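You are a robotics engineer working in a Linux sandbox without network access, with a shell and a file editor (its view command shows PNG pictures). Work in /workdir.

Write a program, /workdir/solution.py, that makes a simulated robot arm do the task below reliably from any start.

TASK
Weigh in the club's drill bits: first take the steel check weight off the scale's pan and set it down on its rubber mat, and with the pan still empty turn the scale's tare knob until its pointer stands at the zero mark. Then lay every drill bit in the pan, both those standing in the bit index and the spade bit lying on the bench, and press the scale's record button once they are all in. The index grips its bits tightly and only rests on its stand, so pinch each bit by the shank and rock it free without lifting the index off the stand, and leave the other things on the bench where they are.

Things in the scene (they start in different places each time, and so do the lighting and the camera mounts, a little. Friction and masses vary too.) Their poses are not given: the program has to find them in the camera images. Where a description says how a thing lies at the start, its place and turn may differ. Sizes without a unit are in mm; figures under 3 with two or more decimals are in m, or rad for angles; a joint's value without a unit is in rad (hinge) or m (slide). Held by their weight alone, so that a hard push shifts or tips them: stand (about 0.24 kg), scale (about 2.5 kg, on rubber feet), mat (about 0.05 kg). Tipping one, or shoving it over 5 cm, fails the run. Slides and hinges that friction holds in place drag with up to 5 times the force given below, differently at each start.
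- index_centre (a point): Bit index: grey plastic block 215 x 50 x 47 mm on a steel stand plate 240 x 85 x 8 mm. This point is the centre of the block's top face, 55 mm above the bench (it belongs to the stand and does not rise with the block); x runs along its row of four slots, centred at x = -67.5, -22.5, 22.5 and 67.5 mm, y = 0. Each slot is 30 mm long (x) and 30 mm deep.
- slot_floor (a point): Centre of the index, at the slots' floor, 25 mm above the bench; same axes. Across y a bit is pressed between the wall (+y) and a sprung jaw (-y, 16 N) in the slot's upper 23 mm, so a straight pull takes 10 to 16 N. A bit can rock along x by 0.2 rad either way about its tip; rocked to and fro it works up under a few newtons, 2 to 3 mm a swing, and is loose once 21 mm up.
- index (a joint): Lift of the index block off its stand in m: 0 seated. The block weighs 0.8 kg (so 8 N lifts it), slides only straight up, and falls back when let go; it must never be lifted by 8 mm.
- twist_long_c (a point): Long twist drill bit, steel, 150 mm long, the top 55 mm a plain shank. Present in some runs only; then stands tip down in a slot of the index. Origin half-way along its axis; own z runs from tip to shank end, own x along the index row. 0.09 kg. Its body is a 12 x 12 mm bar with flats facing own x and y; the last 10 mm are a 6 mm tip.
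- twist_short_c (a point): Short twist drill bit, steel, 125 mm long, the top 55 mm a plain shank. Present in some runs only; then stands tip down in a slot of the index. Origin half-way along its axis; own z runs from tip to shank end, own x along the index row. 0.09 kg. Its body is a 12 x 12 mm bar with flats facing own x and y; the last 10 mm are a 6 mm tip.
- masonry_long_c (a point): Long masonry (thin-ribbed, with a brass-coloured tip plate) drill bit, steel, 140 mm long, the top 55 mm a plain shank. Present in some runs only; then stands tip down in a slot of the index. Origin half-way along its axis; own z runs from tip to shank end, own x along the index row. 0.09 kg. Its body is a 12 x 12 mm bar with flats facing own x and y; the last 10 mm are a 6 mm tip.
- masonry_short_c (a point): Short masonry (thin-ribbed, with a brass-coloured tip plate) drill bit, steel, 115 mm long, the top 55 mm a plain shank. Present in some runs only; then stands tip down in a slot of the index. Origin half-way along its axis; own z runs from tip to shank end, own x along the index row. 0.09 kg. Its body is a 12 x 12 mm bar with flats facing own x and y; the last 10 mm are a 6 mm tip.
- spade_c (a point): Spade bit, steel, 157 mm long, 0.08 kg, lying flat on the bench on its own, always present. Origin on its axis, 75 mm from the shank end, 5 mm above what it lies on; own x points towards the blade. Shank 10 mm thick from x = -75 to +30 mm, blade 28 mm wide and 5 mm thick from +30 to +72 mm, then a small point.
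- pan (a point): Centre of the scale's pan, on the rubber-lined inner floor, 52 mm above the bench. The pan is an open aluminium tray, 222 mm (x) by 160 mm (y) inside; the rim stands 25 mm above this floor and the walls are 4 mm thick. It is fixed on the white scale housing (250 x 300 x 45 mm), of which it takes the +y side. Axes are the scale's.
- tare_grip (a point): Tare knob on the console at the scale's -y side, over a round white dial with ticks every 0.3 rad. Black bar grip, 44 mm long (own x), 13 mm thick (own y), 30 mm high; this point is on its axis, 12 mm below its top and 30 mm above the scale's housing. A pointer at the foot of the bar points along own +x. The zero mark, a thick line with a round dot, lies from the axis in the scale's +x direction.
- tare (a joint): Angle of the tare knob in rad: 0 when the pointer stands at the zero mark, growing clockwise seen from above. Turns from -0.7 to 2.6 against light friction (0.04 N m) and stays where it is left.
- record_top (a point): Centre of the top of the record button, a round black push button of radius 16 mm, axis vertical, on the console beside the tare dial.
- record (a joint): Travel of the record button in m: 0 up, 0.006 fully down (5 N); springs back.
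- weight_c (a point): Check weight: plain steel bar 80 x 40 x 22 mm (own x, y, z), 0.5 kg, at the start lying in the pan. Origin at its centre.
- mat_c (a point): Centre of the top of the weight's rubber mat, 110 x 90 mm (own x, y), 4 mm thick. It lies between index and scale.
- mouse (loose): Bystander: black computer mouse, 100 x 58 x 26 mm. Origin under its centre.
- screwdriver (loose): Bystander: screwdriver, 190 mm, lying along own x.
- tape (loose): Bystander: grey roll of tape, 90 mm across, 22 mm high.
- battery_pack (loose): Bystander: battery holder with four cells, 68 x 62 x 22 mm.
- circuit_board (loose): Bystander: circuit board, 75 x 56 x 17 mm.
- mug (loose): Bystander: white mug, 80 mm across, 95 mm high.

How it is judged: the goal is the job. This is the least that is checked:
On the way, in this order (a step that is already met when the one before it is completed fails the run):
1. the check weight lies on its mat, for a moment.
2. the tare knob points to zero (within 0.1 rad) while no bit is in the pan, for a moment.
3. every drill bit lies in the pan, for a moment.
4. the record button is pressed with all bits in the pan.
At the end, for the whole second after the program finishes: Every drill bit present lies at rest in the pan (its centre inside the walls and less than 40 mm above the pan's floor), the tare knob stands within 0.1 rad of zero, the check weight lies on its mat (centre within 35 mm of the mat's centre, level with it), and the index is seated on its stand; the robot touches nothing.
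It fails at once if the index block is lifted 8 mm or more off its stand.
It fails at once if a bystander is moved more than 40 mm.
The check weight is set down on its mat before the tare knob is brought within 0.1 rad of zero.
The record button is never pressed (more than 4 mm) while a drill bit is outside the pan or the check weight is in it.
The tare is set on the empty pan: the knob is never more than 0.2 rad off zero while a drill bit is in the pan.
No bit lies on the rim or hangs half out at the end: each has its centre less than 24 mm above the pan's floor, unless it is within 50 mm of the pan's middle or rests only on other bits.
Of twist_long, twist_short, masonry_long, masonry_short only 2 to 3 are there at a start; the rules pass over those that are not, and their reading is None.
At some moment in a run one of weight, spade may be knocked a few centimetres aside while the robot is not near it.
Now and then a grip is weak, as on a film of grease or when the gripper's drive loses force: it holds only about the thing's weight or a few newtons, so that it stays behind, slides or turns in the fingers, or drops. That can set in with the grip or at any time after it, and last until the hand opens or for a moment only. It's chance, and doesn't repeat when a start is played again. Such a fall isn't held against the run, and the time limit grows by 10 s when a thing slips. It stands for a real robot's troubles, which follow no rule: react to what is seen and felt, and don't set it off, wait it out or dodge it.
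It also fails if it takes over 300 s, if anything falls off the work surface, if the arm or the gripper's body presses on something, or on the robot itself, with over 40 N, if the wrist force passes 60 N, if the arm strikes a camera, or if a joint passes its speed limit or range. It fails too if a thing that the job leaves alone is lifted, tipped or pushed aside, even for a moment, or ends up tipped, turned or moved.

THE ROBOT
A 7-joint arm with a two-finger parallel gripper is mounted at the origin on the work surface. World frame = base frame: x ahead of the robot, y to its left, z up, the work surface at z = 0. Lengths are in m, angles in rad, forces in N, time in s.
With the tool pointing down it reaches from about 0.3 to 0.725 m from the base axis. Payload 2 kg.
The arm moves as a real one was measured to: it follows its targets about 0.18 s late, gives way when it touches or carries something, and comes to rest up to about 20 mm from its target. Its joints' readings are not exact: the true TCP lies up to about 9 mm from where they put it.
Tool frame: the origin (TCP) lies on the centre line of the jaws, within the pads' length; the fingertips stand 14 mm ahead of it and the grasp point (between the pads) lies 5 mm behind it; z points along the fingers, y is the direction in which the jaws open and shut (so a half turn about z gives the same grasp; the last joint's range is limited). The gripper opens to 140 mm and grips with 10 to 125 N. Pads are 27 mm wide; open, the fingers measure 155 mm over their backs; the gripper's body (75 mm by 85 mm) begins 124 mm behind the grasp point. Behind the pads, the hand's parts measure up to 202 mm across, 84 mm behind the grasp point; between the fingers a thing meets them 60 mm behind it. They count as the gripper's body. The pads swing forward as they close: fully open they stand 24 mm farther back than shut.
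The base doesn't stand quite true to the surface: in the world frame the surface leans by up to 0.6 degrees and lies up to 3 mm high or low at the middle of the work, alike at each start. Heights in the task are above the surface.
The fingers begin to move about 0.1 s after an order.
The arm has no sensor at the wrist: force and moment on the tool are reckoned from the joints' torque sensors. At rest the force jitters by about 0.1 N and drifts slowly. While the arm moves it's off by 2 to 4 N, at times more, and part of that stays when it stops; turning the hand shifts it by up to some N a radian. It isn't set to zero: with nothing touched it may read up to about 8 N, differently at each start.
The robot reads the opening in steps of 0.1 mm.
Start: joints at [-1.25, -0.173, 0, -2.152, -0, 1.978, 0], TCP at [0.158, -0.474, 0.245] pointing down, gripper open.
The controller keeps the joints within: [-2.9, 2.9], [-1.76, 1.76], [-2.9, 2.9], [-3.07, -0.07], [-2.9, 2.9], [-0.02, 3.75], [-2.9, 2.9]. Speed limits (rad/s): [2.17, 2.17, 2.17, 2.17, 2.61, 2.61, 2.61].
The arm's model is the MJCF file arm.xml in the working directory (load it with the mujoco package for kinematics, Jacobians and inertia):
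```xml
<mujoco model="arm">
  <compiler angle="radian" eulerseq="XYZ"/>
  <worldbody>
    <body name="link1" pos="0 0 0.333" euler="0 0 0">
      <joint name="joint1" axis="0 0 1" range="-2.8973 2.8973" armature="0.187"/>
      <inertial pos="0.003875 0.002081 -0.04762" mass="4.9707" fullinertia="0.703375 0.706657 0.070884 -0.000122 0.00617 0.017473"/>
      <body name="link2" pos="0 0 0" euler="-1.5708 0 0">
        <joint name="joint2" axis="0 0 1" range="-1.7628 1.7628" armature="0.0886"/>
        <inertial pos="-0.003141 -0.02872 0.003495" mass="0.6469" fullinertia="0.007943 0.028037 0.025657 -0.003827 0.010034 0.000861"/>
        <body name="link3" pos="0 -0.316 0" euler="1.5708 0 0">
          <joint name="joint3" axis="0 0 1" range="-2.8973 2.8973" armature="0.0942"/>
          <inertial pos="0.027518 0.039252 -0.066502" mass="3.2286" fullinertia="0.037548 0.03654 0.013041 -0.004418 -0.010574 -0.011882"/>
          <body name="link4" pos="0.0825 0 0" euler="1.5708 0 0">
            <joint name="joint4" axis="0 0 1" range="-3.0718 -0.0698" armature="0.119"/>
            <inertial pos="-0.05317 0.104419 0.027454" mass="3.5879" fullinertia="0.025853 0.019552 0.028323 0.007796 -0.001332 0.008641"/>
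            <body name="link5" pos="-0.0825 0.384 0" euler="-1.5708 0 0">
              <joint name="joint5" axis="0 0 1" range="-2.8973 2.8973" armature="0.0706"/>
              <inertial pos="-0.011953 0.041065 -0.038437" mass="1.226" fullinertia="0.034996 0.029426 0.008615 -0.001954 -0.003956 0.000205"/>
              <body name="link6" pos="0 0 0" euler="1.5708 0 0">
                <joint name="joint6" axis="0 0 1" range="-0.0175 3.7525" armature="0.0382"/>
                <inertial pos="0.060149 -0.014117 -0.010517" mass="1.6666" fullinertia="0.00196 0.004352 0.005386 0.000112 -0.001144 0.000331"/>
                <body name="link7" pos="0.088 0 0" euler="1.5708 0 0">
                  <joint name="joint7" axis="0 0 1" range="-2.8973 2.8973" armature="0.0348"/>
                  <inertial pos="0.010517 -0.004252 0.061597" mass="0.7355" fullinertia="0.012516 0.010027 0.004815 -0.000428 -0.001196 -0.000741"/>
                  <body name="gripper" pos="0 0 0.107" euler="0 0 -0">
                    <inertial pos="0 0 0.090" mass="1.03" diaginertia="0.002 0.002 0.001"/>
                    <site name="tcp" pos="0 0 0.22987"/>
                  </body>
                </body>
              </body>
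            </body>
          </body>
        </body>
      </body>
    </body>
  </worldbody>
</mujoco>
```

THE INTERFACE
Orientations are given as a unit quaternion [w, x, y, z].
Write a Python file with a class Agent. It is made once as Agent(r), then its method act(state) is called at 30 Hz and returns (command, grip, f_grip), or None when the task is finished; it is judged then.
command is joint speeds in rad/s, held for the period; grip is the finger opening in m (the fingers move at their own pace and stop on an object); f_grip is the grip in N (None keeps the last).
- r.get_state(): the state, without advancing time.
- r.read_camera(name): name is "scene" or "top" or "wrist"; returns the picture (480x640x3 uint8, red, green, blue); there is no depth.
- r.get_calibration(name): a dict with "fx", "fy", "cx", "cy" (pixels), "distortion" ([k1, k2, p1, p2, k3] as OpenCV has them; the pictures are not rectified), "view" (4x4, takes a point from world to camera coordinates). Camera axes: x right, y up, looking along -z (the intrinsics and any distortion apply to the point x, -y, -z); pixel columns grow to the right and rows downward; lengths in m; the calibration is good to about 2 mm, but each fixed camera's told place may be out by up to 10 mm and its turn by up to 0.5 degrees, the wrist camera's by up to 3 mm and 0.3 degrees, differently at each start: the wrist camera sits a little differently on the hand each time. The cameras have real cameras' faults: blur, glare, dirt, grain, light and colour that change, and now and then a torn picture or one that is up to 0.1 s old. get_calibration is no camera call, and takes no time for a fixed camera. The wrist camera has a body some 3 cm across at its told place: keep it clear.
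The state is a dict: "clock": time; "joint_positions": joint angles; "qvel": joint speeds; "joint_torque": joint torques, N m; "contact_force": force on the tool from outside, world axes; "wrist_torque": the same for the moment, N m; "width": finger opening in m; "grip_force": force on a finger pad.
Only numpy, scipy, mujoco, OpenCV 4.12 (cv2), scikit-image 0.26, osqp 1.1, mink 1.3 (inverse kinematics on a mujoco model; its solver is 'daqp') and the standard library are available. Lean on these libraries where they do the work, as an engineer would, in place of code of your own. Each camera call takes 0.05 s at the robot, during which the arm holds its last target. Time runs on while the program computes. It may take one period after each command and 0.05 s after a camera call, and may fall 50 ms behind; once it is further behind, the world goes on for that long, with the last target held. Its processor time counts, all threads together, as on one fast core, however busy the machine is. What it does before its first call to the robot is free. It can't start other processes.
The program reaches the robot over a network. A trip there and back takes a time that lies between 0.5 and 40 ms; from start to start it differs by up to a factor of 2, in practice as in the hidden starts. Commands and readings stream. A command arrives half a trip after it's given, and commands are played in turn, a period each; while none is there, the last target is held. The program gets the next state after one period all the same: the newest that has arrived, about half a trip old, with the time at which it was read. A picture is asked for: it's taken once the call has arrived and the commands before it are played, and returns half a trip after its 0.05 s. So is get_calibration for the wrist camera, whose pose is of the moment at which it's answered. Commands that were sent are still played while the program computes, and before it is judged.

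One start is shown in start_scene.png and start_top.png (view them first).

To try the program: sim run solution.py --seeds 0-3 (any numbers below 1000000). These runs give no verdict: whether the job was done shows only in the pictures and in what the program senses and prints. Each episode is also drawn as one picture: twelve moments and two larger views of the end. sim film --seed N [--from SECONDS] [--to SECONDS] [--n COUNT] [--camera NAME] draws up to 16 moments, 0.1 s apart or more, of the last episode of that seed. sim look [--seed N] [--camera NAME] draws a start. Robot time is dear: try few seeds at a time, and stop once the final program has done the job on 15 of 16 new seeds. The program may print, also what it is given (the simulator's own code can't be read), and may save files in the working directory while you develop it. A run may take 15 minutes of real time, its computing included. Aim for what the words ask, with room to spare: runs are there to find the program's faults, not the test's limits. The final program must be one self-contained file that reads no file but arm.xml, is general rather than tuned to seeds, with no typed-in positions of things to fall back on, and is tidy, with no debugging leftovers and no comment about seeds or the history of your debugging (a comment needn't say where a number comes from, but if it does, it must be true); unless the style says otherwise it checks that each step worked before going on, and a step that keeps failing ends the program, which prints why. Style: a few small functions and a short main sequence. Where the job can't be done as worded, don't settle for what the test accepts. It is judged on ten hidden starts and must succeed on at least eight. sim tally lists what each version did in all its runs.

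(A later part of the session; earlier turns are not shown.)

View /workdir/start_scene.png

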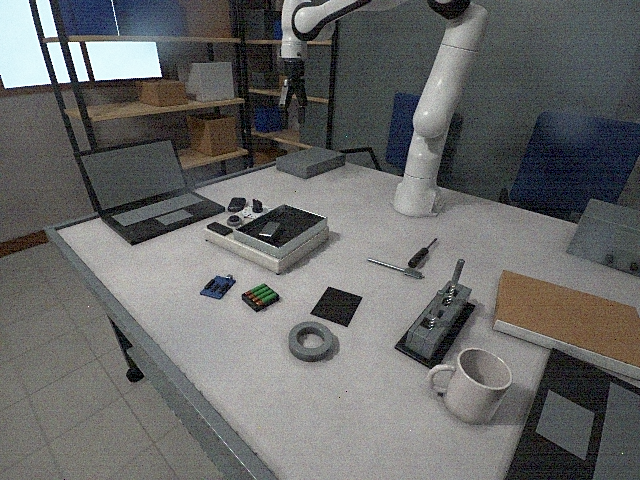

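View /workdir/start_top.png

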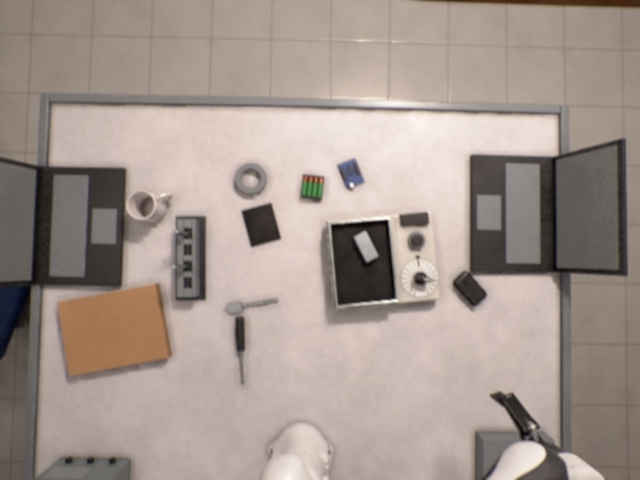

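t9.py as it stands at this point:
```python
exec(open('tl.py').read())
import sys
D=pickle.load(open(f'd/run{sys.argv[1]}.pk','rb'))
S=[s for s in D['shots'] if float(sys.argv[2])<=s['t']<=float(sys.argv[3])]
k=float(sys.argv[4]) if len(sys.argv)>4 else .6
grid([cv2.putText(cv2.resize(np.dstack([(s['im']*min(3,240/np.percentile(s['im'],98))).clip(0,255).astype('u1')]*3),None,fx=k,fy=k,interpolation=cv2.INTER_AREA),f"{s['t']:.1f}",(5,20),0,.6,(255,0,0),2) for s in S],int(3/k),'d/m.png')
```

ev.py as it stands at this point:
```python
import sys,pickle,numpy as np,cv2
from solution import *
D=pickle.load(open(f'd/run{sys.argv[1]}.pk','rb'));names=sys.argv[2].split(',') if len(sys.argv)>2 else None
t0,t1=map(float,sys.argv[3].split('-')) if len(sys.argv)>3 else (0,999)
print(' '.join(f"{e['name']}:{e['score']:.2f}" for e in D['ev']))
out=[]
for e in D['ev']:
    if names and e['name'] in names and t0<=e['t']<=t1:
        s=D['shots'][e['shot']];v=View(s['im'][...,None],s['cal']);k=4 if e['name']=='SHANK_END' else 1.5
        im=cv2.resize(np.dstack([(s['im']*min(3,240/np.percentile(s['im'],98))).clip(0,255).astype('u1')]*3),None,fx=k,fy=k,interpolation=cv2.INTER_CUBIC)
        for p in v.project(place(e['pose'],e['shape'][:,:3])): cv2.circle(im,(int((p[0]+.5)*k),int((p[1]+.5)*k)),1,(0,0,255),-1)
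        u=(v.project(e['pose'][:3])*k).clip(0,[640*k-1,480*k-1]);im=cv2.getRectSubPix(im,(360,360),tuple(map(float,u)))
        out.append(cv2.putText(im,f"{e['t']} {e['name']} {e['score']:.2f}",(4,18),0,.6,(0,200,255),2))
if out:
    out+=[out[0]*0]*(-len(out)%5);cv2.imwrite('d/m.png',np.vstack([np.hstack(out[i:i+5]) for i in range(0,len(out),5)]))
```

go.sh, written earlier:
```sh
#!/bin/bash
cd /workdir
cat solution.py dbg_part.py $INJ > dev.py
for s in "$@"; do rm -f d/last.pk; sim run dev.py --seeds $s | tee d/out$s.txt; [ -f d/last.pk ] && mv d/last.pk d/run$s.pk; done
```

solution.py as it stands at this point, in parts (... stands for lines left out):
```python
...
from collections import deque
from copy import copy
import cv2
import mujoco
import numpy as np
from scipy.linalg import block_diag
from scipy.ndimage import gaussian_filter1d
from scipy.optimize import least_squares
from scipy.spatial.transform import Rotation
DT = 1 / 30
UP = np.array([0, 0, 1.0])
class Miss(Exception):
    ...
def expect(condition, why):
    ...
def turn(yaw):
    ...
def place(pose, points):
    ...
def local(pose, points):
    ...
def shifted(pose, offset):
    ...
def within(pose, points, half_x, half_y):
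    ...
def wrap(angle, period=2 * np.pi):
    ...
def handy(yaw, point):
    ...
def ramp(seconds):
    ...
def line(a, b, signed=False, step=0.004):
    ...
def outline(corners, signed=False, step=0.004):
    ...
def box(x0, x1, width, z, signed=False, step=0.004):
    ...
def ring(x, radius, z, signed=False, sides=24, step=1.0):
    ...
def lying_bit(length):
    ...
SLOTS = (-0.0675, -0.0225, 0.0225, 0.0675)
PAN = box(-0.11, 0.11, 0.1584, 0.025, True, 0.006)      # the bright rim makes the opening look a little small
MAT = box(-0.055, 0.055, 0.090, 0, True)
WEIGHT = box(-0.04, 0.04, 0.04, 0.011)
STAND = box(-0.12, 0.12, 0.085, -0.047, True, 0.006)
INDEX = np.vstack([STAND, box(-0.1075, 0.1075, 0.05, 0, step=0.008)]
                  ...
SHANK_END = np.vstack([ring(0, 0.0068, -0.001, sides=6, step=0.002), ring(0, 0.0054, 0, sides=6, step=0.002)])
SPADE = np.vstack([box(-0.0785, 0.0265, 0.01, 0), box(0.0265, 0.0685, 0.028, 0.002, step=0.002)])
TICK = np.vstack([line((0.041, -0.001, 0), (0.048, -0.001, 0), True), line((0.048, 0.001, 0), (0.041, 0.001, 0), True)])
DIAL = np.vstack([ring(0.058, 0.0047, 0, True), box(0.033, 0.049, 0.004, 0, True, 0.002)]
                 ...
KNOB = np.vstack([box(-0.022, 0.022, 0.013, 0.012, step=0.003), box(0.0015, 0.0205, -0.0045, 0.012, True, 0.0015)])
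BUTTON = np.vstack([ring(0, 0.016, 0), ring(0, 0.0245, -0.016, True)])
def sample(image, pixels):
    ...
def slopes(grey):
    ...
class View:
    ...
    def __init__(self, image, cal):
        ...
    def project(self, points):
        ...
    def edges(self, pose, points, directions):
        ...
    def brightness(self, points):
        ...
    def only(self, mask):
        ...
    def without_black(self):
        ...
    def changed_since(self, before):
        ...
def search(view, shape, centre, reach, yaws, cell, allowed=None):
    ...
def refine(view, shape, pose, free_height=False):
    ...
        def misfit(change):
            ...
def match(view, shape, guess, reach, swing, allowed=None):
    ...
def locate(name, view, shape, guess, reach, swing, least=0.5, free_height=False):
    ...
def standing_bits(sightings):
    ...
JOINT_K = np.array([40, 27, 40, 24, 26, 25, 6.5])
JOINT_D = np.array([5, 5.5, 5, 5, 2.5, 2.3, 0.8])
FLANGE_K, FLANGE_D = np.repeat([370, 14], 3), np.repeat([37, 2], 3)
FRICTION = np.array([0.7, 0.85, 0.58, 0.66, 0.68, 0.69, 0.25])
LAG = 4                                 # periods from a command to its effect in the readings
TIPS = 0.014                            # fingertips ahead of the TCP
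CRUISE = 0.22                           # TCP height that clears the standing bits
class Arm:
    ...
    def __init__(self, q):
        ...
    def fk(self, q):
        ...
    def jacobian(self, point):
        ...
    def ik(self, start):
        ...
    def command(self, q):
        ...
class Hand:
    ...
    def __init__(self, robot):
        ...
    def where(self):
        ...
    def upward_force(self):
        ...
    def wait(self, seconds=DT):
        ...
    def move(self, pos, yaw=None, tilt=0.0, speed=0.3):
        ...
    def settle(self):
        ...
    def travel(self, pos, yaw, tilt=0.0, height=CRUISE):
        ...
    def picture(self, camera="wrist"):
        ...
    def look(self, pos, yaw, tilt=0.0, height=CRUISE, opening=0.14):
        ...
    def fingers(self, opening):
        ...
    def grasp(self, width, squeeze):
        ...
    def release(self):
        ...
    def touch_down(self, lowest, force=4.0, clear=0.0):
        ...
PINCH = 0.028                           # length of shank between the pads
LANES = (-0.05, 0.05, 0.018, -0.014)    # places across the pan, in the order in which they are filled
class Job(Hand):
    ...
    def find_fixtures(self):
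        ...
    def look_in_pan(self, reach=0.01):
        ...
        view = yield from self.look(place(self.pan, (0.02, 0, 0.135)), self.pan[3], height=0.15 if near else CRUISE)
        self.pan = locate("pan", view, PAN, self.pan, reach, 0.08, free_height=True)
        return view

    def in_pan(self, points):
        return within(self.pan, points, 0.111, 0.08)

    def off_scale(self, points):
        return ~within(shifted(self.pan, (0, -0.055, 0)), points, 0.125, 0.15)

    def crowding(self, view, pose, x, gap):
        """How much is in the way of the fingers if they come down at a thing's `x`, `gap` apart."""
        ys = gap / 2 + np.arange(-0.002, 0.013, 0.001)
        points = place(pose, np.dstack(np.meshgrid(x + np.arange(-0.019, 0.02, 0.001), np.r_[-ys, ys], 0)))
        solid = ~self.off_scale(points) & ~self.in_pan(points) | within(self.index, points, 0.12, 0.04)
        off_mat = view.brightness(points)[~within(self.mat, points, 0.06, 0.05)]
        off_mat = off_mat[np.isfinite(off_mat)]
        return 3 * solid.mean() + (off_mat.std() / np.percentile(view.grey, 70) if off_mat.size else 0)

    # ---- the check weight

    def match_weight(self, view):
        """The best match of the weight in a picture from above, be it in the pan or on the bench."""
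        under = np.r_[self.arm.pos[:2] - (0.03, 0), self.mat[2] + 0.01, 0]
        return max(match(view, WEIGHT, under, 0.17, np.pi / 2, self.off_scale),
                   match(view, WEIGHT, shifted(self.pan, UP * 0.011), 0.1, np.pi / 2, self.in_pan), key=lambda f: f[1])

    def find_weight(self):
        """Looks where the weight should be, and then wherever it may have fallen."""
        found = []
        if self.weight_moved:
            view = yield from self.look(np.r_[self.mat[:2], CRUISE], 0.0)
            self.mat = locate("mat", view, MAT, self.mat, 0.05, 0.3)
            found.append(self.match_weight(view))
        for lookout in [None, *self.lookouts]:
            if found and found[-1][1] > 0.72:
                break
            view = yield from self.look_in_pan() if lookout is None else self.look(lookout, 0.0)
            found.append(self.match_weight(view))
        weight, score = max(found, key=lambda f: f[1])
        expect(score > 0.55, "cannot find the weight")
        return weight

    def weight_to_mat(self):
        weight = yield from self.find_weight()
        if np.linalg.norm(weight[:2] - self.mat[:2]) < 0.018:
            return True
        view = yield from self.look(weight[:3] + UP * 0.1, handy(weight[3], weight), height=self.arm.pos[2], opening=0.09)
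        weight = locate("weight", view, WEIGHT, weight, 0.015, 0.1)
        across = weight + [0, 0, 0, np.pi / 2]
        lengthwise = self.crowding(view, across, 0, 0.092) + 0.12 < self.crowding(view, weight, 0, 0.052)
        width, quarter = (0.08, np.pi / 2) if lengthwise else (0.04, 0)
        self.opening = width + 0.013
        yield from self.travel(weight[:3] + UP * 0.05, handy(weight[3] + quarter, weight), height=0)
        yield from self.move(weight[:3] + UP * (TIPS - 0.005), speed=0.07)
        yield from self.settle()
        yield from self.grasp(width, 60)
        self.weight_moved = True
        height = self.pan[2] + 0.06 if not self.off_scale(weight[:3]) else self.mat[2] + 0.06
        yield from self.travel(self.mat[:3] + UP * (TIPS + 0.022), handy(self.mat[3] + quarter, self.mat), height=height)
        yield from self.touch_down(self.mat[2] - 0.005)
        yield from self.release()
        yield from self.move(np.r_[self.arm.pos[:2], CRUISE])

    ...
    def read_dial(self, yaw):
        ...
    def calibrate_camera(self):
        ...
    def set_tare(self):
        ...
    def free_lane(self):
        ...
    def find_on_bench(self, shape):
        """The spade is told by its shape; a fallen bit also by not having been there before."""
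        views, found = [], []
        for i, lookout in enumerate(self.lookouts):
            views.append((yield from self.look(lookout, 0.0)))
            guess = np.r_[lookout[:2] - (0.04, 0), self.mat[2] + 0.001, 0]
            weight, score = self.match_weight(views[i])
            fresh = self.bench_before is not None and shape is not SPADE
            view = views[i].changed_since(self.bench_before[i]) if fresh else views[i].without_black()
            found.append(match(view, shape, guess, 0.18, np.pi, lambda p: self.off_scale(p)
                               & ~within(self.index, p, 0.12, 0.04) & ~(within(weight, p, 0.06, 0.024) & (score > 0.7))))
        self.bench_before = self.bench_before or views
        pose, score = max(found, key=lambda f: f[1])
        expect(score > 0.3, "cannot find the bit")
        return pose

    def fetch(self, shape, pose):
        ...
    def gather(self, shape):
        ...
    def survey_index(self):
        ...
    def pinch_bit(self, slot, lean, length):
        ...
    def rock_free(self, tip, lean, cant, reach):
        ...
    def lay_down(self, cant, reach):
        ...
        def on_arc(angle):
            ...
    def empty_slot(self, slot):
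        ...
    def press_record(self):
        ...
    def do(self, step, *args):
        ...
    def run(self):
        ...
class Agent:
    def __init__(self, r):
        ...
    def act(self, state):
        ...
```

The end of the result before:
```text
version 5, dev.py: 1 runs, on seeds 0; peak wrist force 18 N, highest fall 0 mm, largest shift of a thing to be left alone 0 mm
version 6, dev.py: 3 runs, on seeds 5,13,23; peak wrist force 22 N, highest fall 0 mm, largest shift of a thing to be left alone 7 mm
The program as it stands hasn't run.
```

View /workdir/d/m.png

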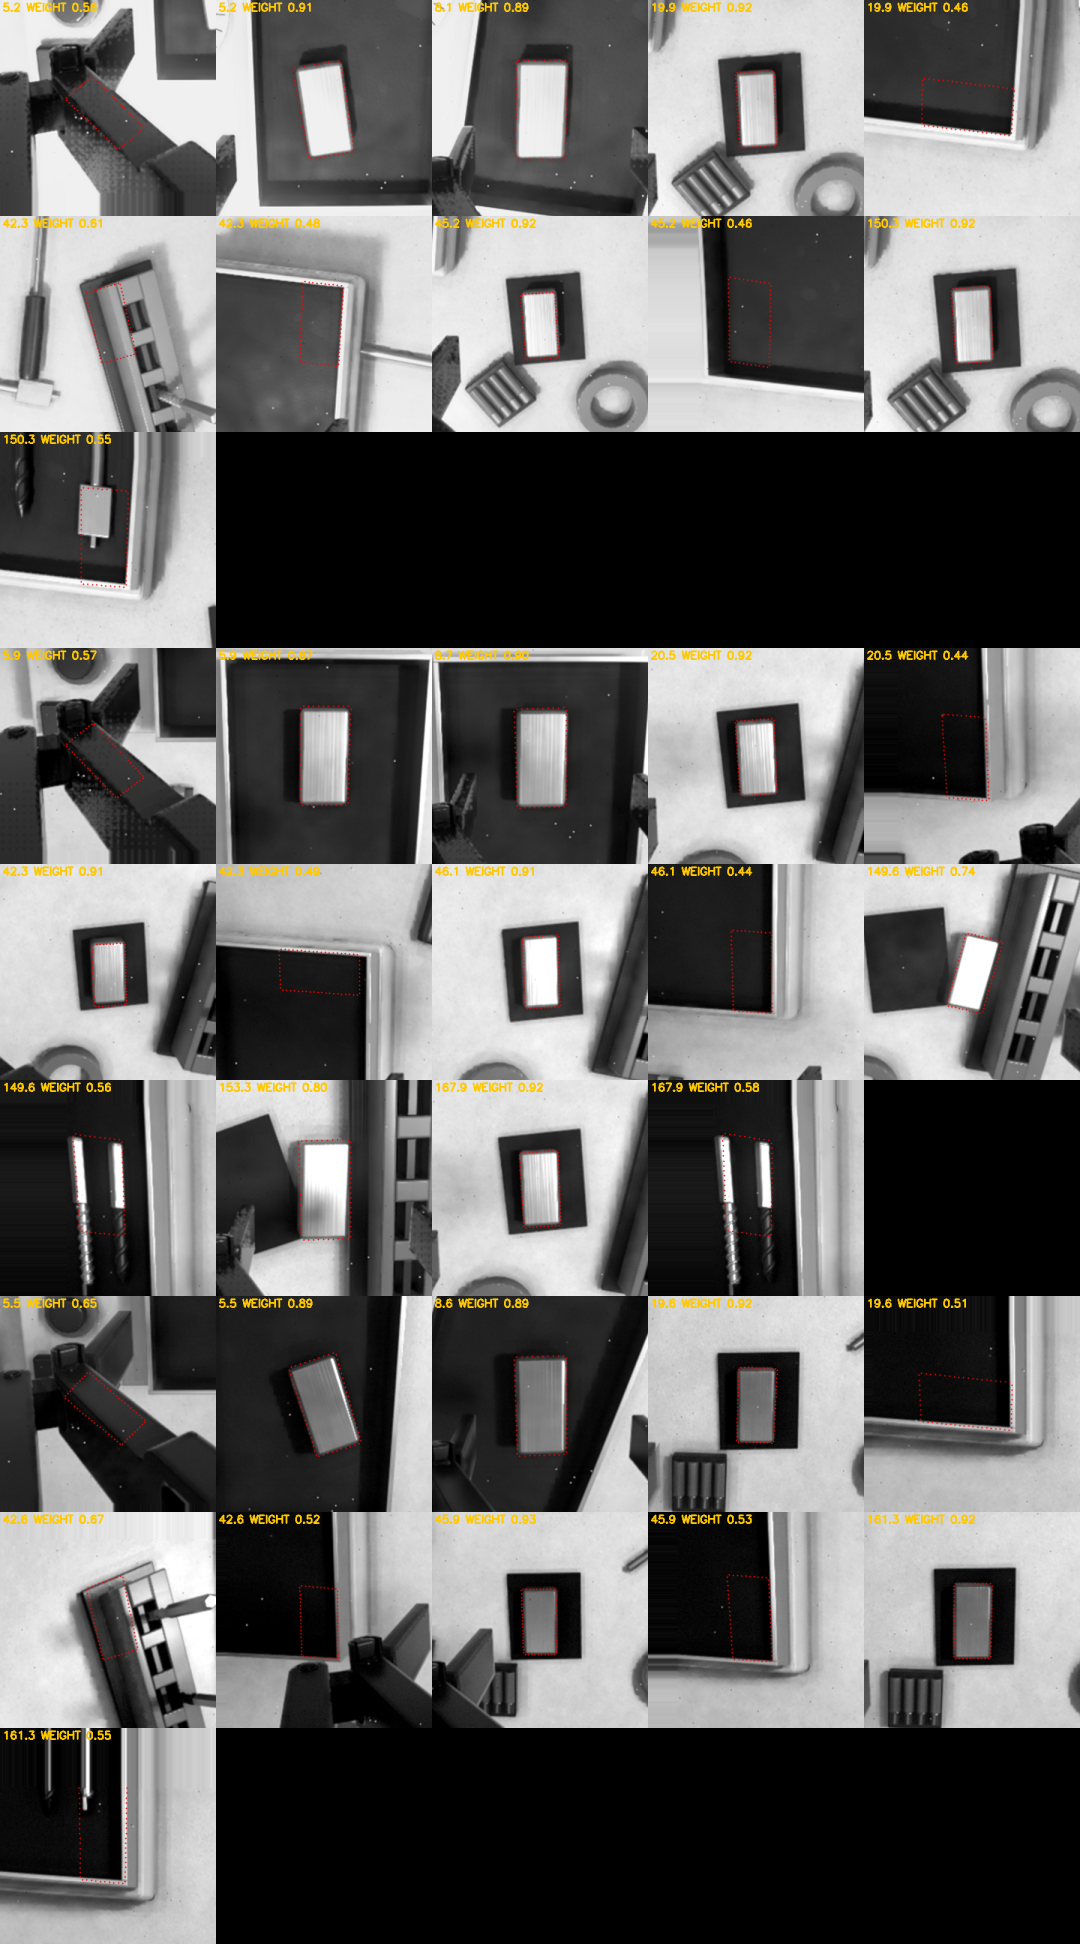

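```bash
cd /workdir; python t9.py 23 36 63 1; cp d/m.png d/m2.png; python pl.py 23 48-56; for s in 23 13 5; do python - $s <<'E'
import sys,cv2,numpy as np,pickle
from solution import *
D=pickle.load(open(f'd/run{sys.argv[1]}.pk','rb'))
E
done; sim film --seed 23 --camera top --from 0 --to 152 --n 12
```

View /workdir/d/m2.png

```text
picture: /workdir/pics/part_0_23.png
```

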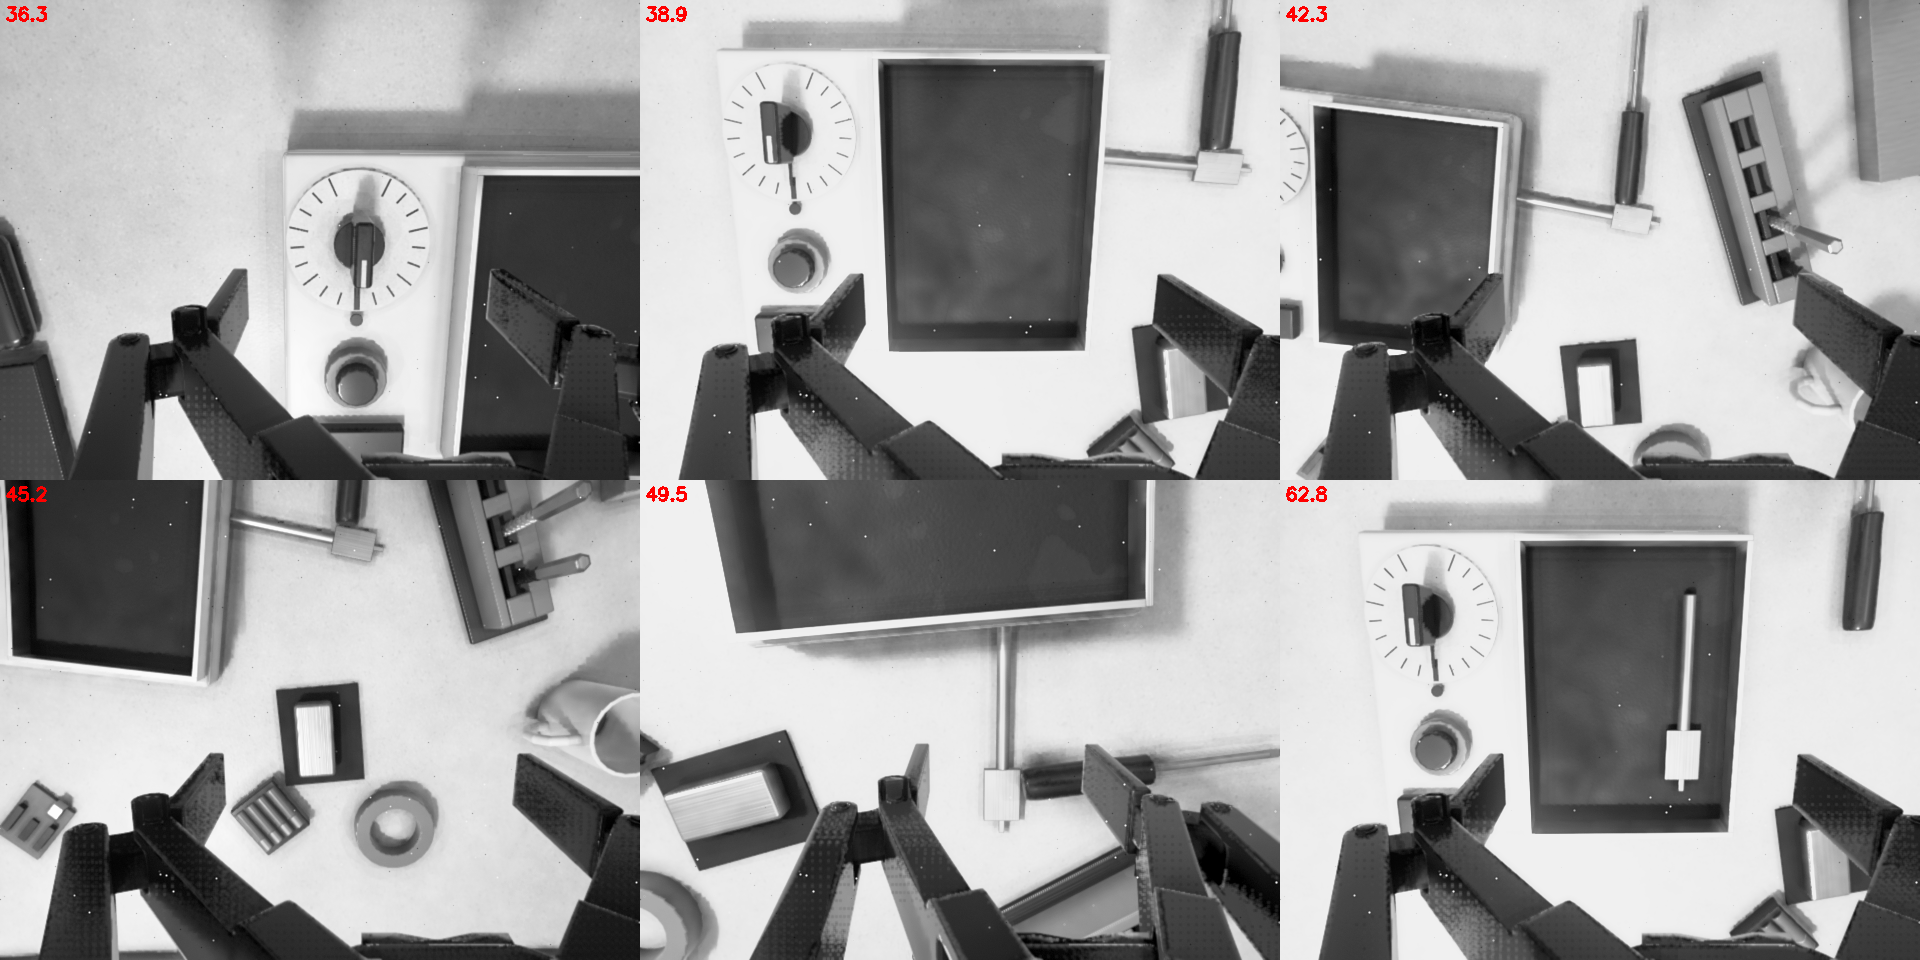

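```bash
cd /workdir; python - <<'E'
s=open('solution.py').read()
a=s.index('    def match_weight');b=s.index('    def find_weight')
s=s[:a]+'''    def match_weight(self, view):
        """The best match of the weight in a picture from above: on the bench, or in a pan without bits."""
        def on_bench(points):
            shiny = cv2.blur(np.nan_to_num(view.brightness(points)), (9, 9)) > 0.3 * np.percentile(view.grey, 70)
            return self.on_bench(points) & shiny
        under = np.r_[self.arm.pos[:2] - (0.03, 0), self.mat[2] + 0.01, 0]
        found = [match(view, WEIGHT, under, 0.17, np.pi / 2, on_bench)]
        if self.pan_before is None:
            found.append(match(view, WEIGHT, shifted(self.pan, UP * 0.011), 0.1, np.pi / 2, self.in_pan))
        return max(found, key=lambda f: f[1])

'''+s[b:]
s=s.replace('''    def off_scale(self, points):
        return ~within(shifted(self.pan, (0, -0.055, 0)), points, 0.125, 0.15)
''','''    def on_bench(self, points):
        scale = shifted(self.pan, (0, -0.055, 0))
        return ~within(scale, points, 0.125, 0.15) & ~within(self.index, points, 0.12, 0.04)
''').replace("solid = ~self.off_scale(points) & ~self.in_pan(points) | within(self.index, points, 0.12, 0.04)","solid = ~self.on_bench(points) & ~self.in_pan(points)")
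s=s.replace("height = self.pan[2] + 0.06 if not self.off_scale(weight[:3]) else self.mat[2] + 0.06","height = (self.mat if self.on_bench(weight[:3]) else self.pan)[2] + 0.065")
s=s.replace('''lambda p: self.off_scale(p)
                               & ~within(self.index, p, 0.12, 0.04) & ~(within(weight, p, 0.06, 0.024) & (score > 0.7))))''','''
                               lambda p: self.on_bench(p) & ~(within(weight, p, 0.06, 0.024) & (score > 0.7))))''').replace("np.pi, \n","np.pi,\n")
open('solution.py','w').write(s)
E
cat > inj.py <<'E'
_plan = PLAN
_drop = [0]
def INJECT(j, out):
    if _drop[0] > 0:
        _drop[0] -= 1
        return out[0], _drop[1], out[2]
    if j.held > 0 and _plan:
        kind, y = _plan[0]
        now = "w" if j.held > 0.01 else {0.004: "b", 0.0033: "s"}.get(round(j.held, 4))
        py = local(j.pan, j.where()[0])[1]
        if kind == now and getattr(j, "tag", "") != "rock_free" and (py > y if kind == "w" else py < y):
            _plan.pop(0); _drop[:] = [8, j.state["width"] + 0.008]; print("  DROP", kind, _now(), round(py, 3))
    return out
E
(echo 'PLAN=[("w",.13),("s",.12),("b",.25),("b",.10)]'; cat inj.py) > i1.py; INJ=i1.py ./go.sh 9 | grep -v "read_dial\|touch_down"; python ev.py 9 bit,SPADE
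```

View /workdir/d/m.png

```text
seed 9: ran (223.26 s, 7.05 s of it while the program computed)
  peaks (forces smoothed over 0.04 s; joint_speed as a share of its limit): {'wrist_N': 19.54, 'joint_speed': 0.67}
  printed:
      11.3 - 11.7 grasp (0.03648, 62.1, array([0.3654, 0.337 , 1.6078]))
      DROP w 13.3 0.134
    14 s, weight_to_mat: it slipped from the fingers
      25.2 - 25.6 grasp (0.07603800000000001, 63.1, array([3.4981, 0.8065, 3.1714]))
      15.5 - 31.7 weight_to_mat None
      31.7 - 34.9 weight_to_mat True
      34.9 - 42.8 calibrate_camera [0.0012 0.0017 0.    ]
      45.9 - 46.2 grasp (0.011058, 33.3, array([1.5511, 0.143 , 1.2505]))
      42.8 - 50.0 set_tare None
      50.0 - 51.5 set_tare True
      72.0 - 72.4 grasp (0.007638000000000001, 35.9, array([ 0.5438,  0.2892, -0.3744]))
      DROP s 74.2 0.114
    75 s, gather: it slipped from the fingers
      84.5 - 84.9 grasp (0.008208, 37.0, array([-0.0504, -0.9801, -1.0061]))
      76.2 - 91.6 gather None
      91.6 - 93.2 gather True
      99.5 bits {-0.0675: (0.01, 0.128), -0.0225: (0.01, 0.142), 0.0675: (-0.01, 0.118)}
      106.1 - 106.5 grasp (0.010830000000000001, 23.8, array([-0.6399,  0.8137,  1.0426]))
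      99.5 - 106.5 pinch_bit (array([0.5527, 0.2986, 0.0549, 0.1158]), np.float64(-0.011), np.float64(0.0))
      106.5 - 119.2 rock_free None
      DROP b 120.1 0.248
      DROP b 120.5 0.099
    121 s, empty_slot: it slipped from the fingers
      127.2 bits {-0.0675: (0.01, 0.128), 0.0675: (-0.01, 0.118)}
    139 s, gather: the fingers did not close on it
      140.9 - 142.9 gather True
      150.1 - 150.5 grasp (0.010830000000000001, 23.9, array([-0.0679,  0.6291,  0.9938]))
      142.9 - 150.5 pinch_bit (array([0.5535, 0.3008, 0.0556, 0.1164]), np.float64(-0.02), np.float64(0.0))
      150.5 - 162.4 rock_free None
      170.0 - 171.5 gather True
      179.2 - 179.6 grasp (0.010830000000000001, 23.9, array([-0.2748,  0.8893,  0.8482]))
      171.5 - 179.6 pinch_bit (array([0.5519, 0.2946, 0.0552, 0.1245]), np.float64(-0.016), np.float64(0.14))
      179.6 - 192.2 rock_free None
      199.8 - 201.3 gather True
      207.4 bits {}
      207.4 - 217.5 press_record True
      217.5 - 221.2 weight_to_mat True
    The weigh-in is done.
seed 9 drawn, picture: /workdir/pics/film_17_9.png
1 run
PAN:0.99 DIAL:0.92 PAN:0.99 WEIGHT:0.57 WEIGHT:0.87 WEIGHT:0.89 MAT:0.89 WEIGHT:0.75 WEIGHT:0.45 WEIGHT:0.69 MAT:0.99 WEIGHT:0.90 WEIGHT:0.45 DIAL:0.90 KNOB:0.78 DIAL:0.91 KNOB:0.78 DIAL:0.92 KNOB:0.79 DIAL:0.92 KNOB:0.74 PAN:0.99 SPADE:0.00 WEIGHT:0.77 SPADE:0.66 WEIGHT:0.91 SPADE:0.35 SPADE:0.74 PAN:0.96 SPADE:0.76 SPADE:0.82 PAN:0.99 SPADE:0.84 INDEX:0.73 INDEX:0.74 INDEX:0.91 SHANK_END:0.57 INDEX:0.74 INDEX:0.74 PAN:0.99 bit:0.44 bit:0.69 PAN:0.99 bit:0.70 INDEX:0.91 SHANK_END:0.60 PAN:1.00 bit:0.71 INDEX:0.95 SHANK_END:0.49 PAN:1.00 bit:0.78 INDEX:0.80 INDEX:0.82 BUTTON:0.76 MAT:0.99 WEIGHT:0.90
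```

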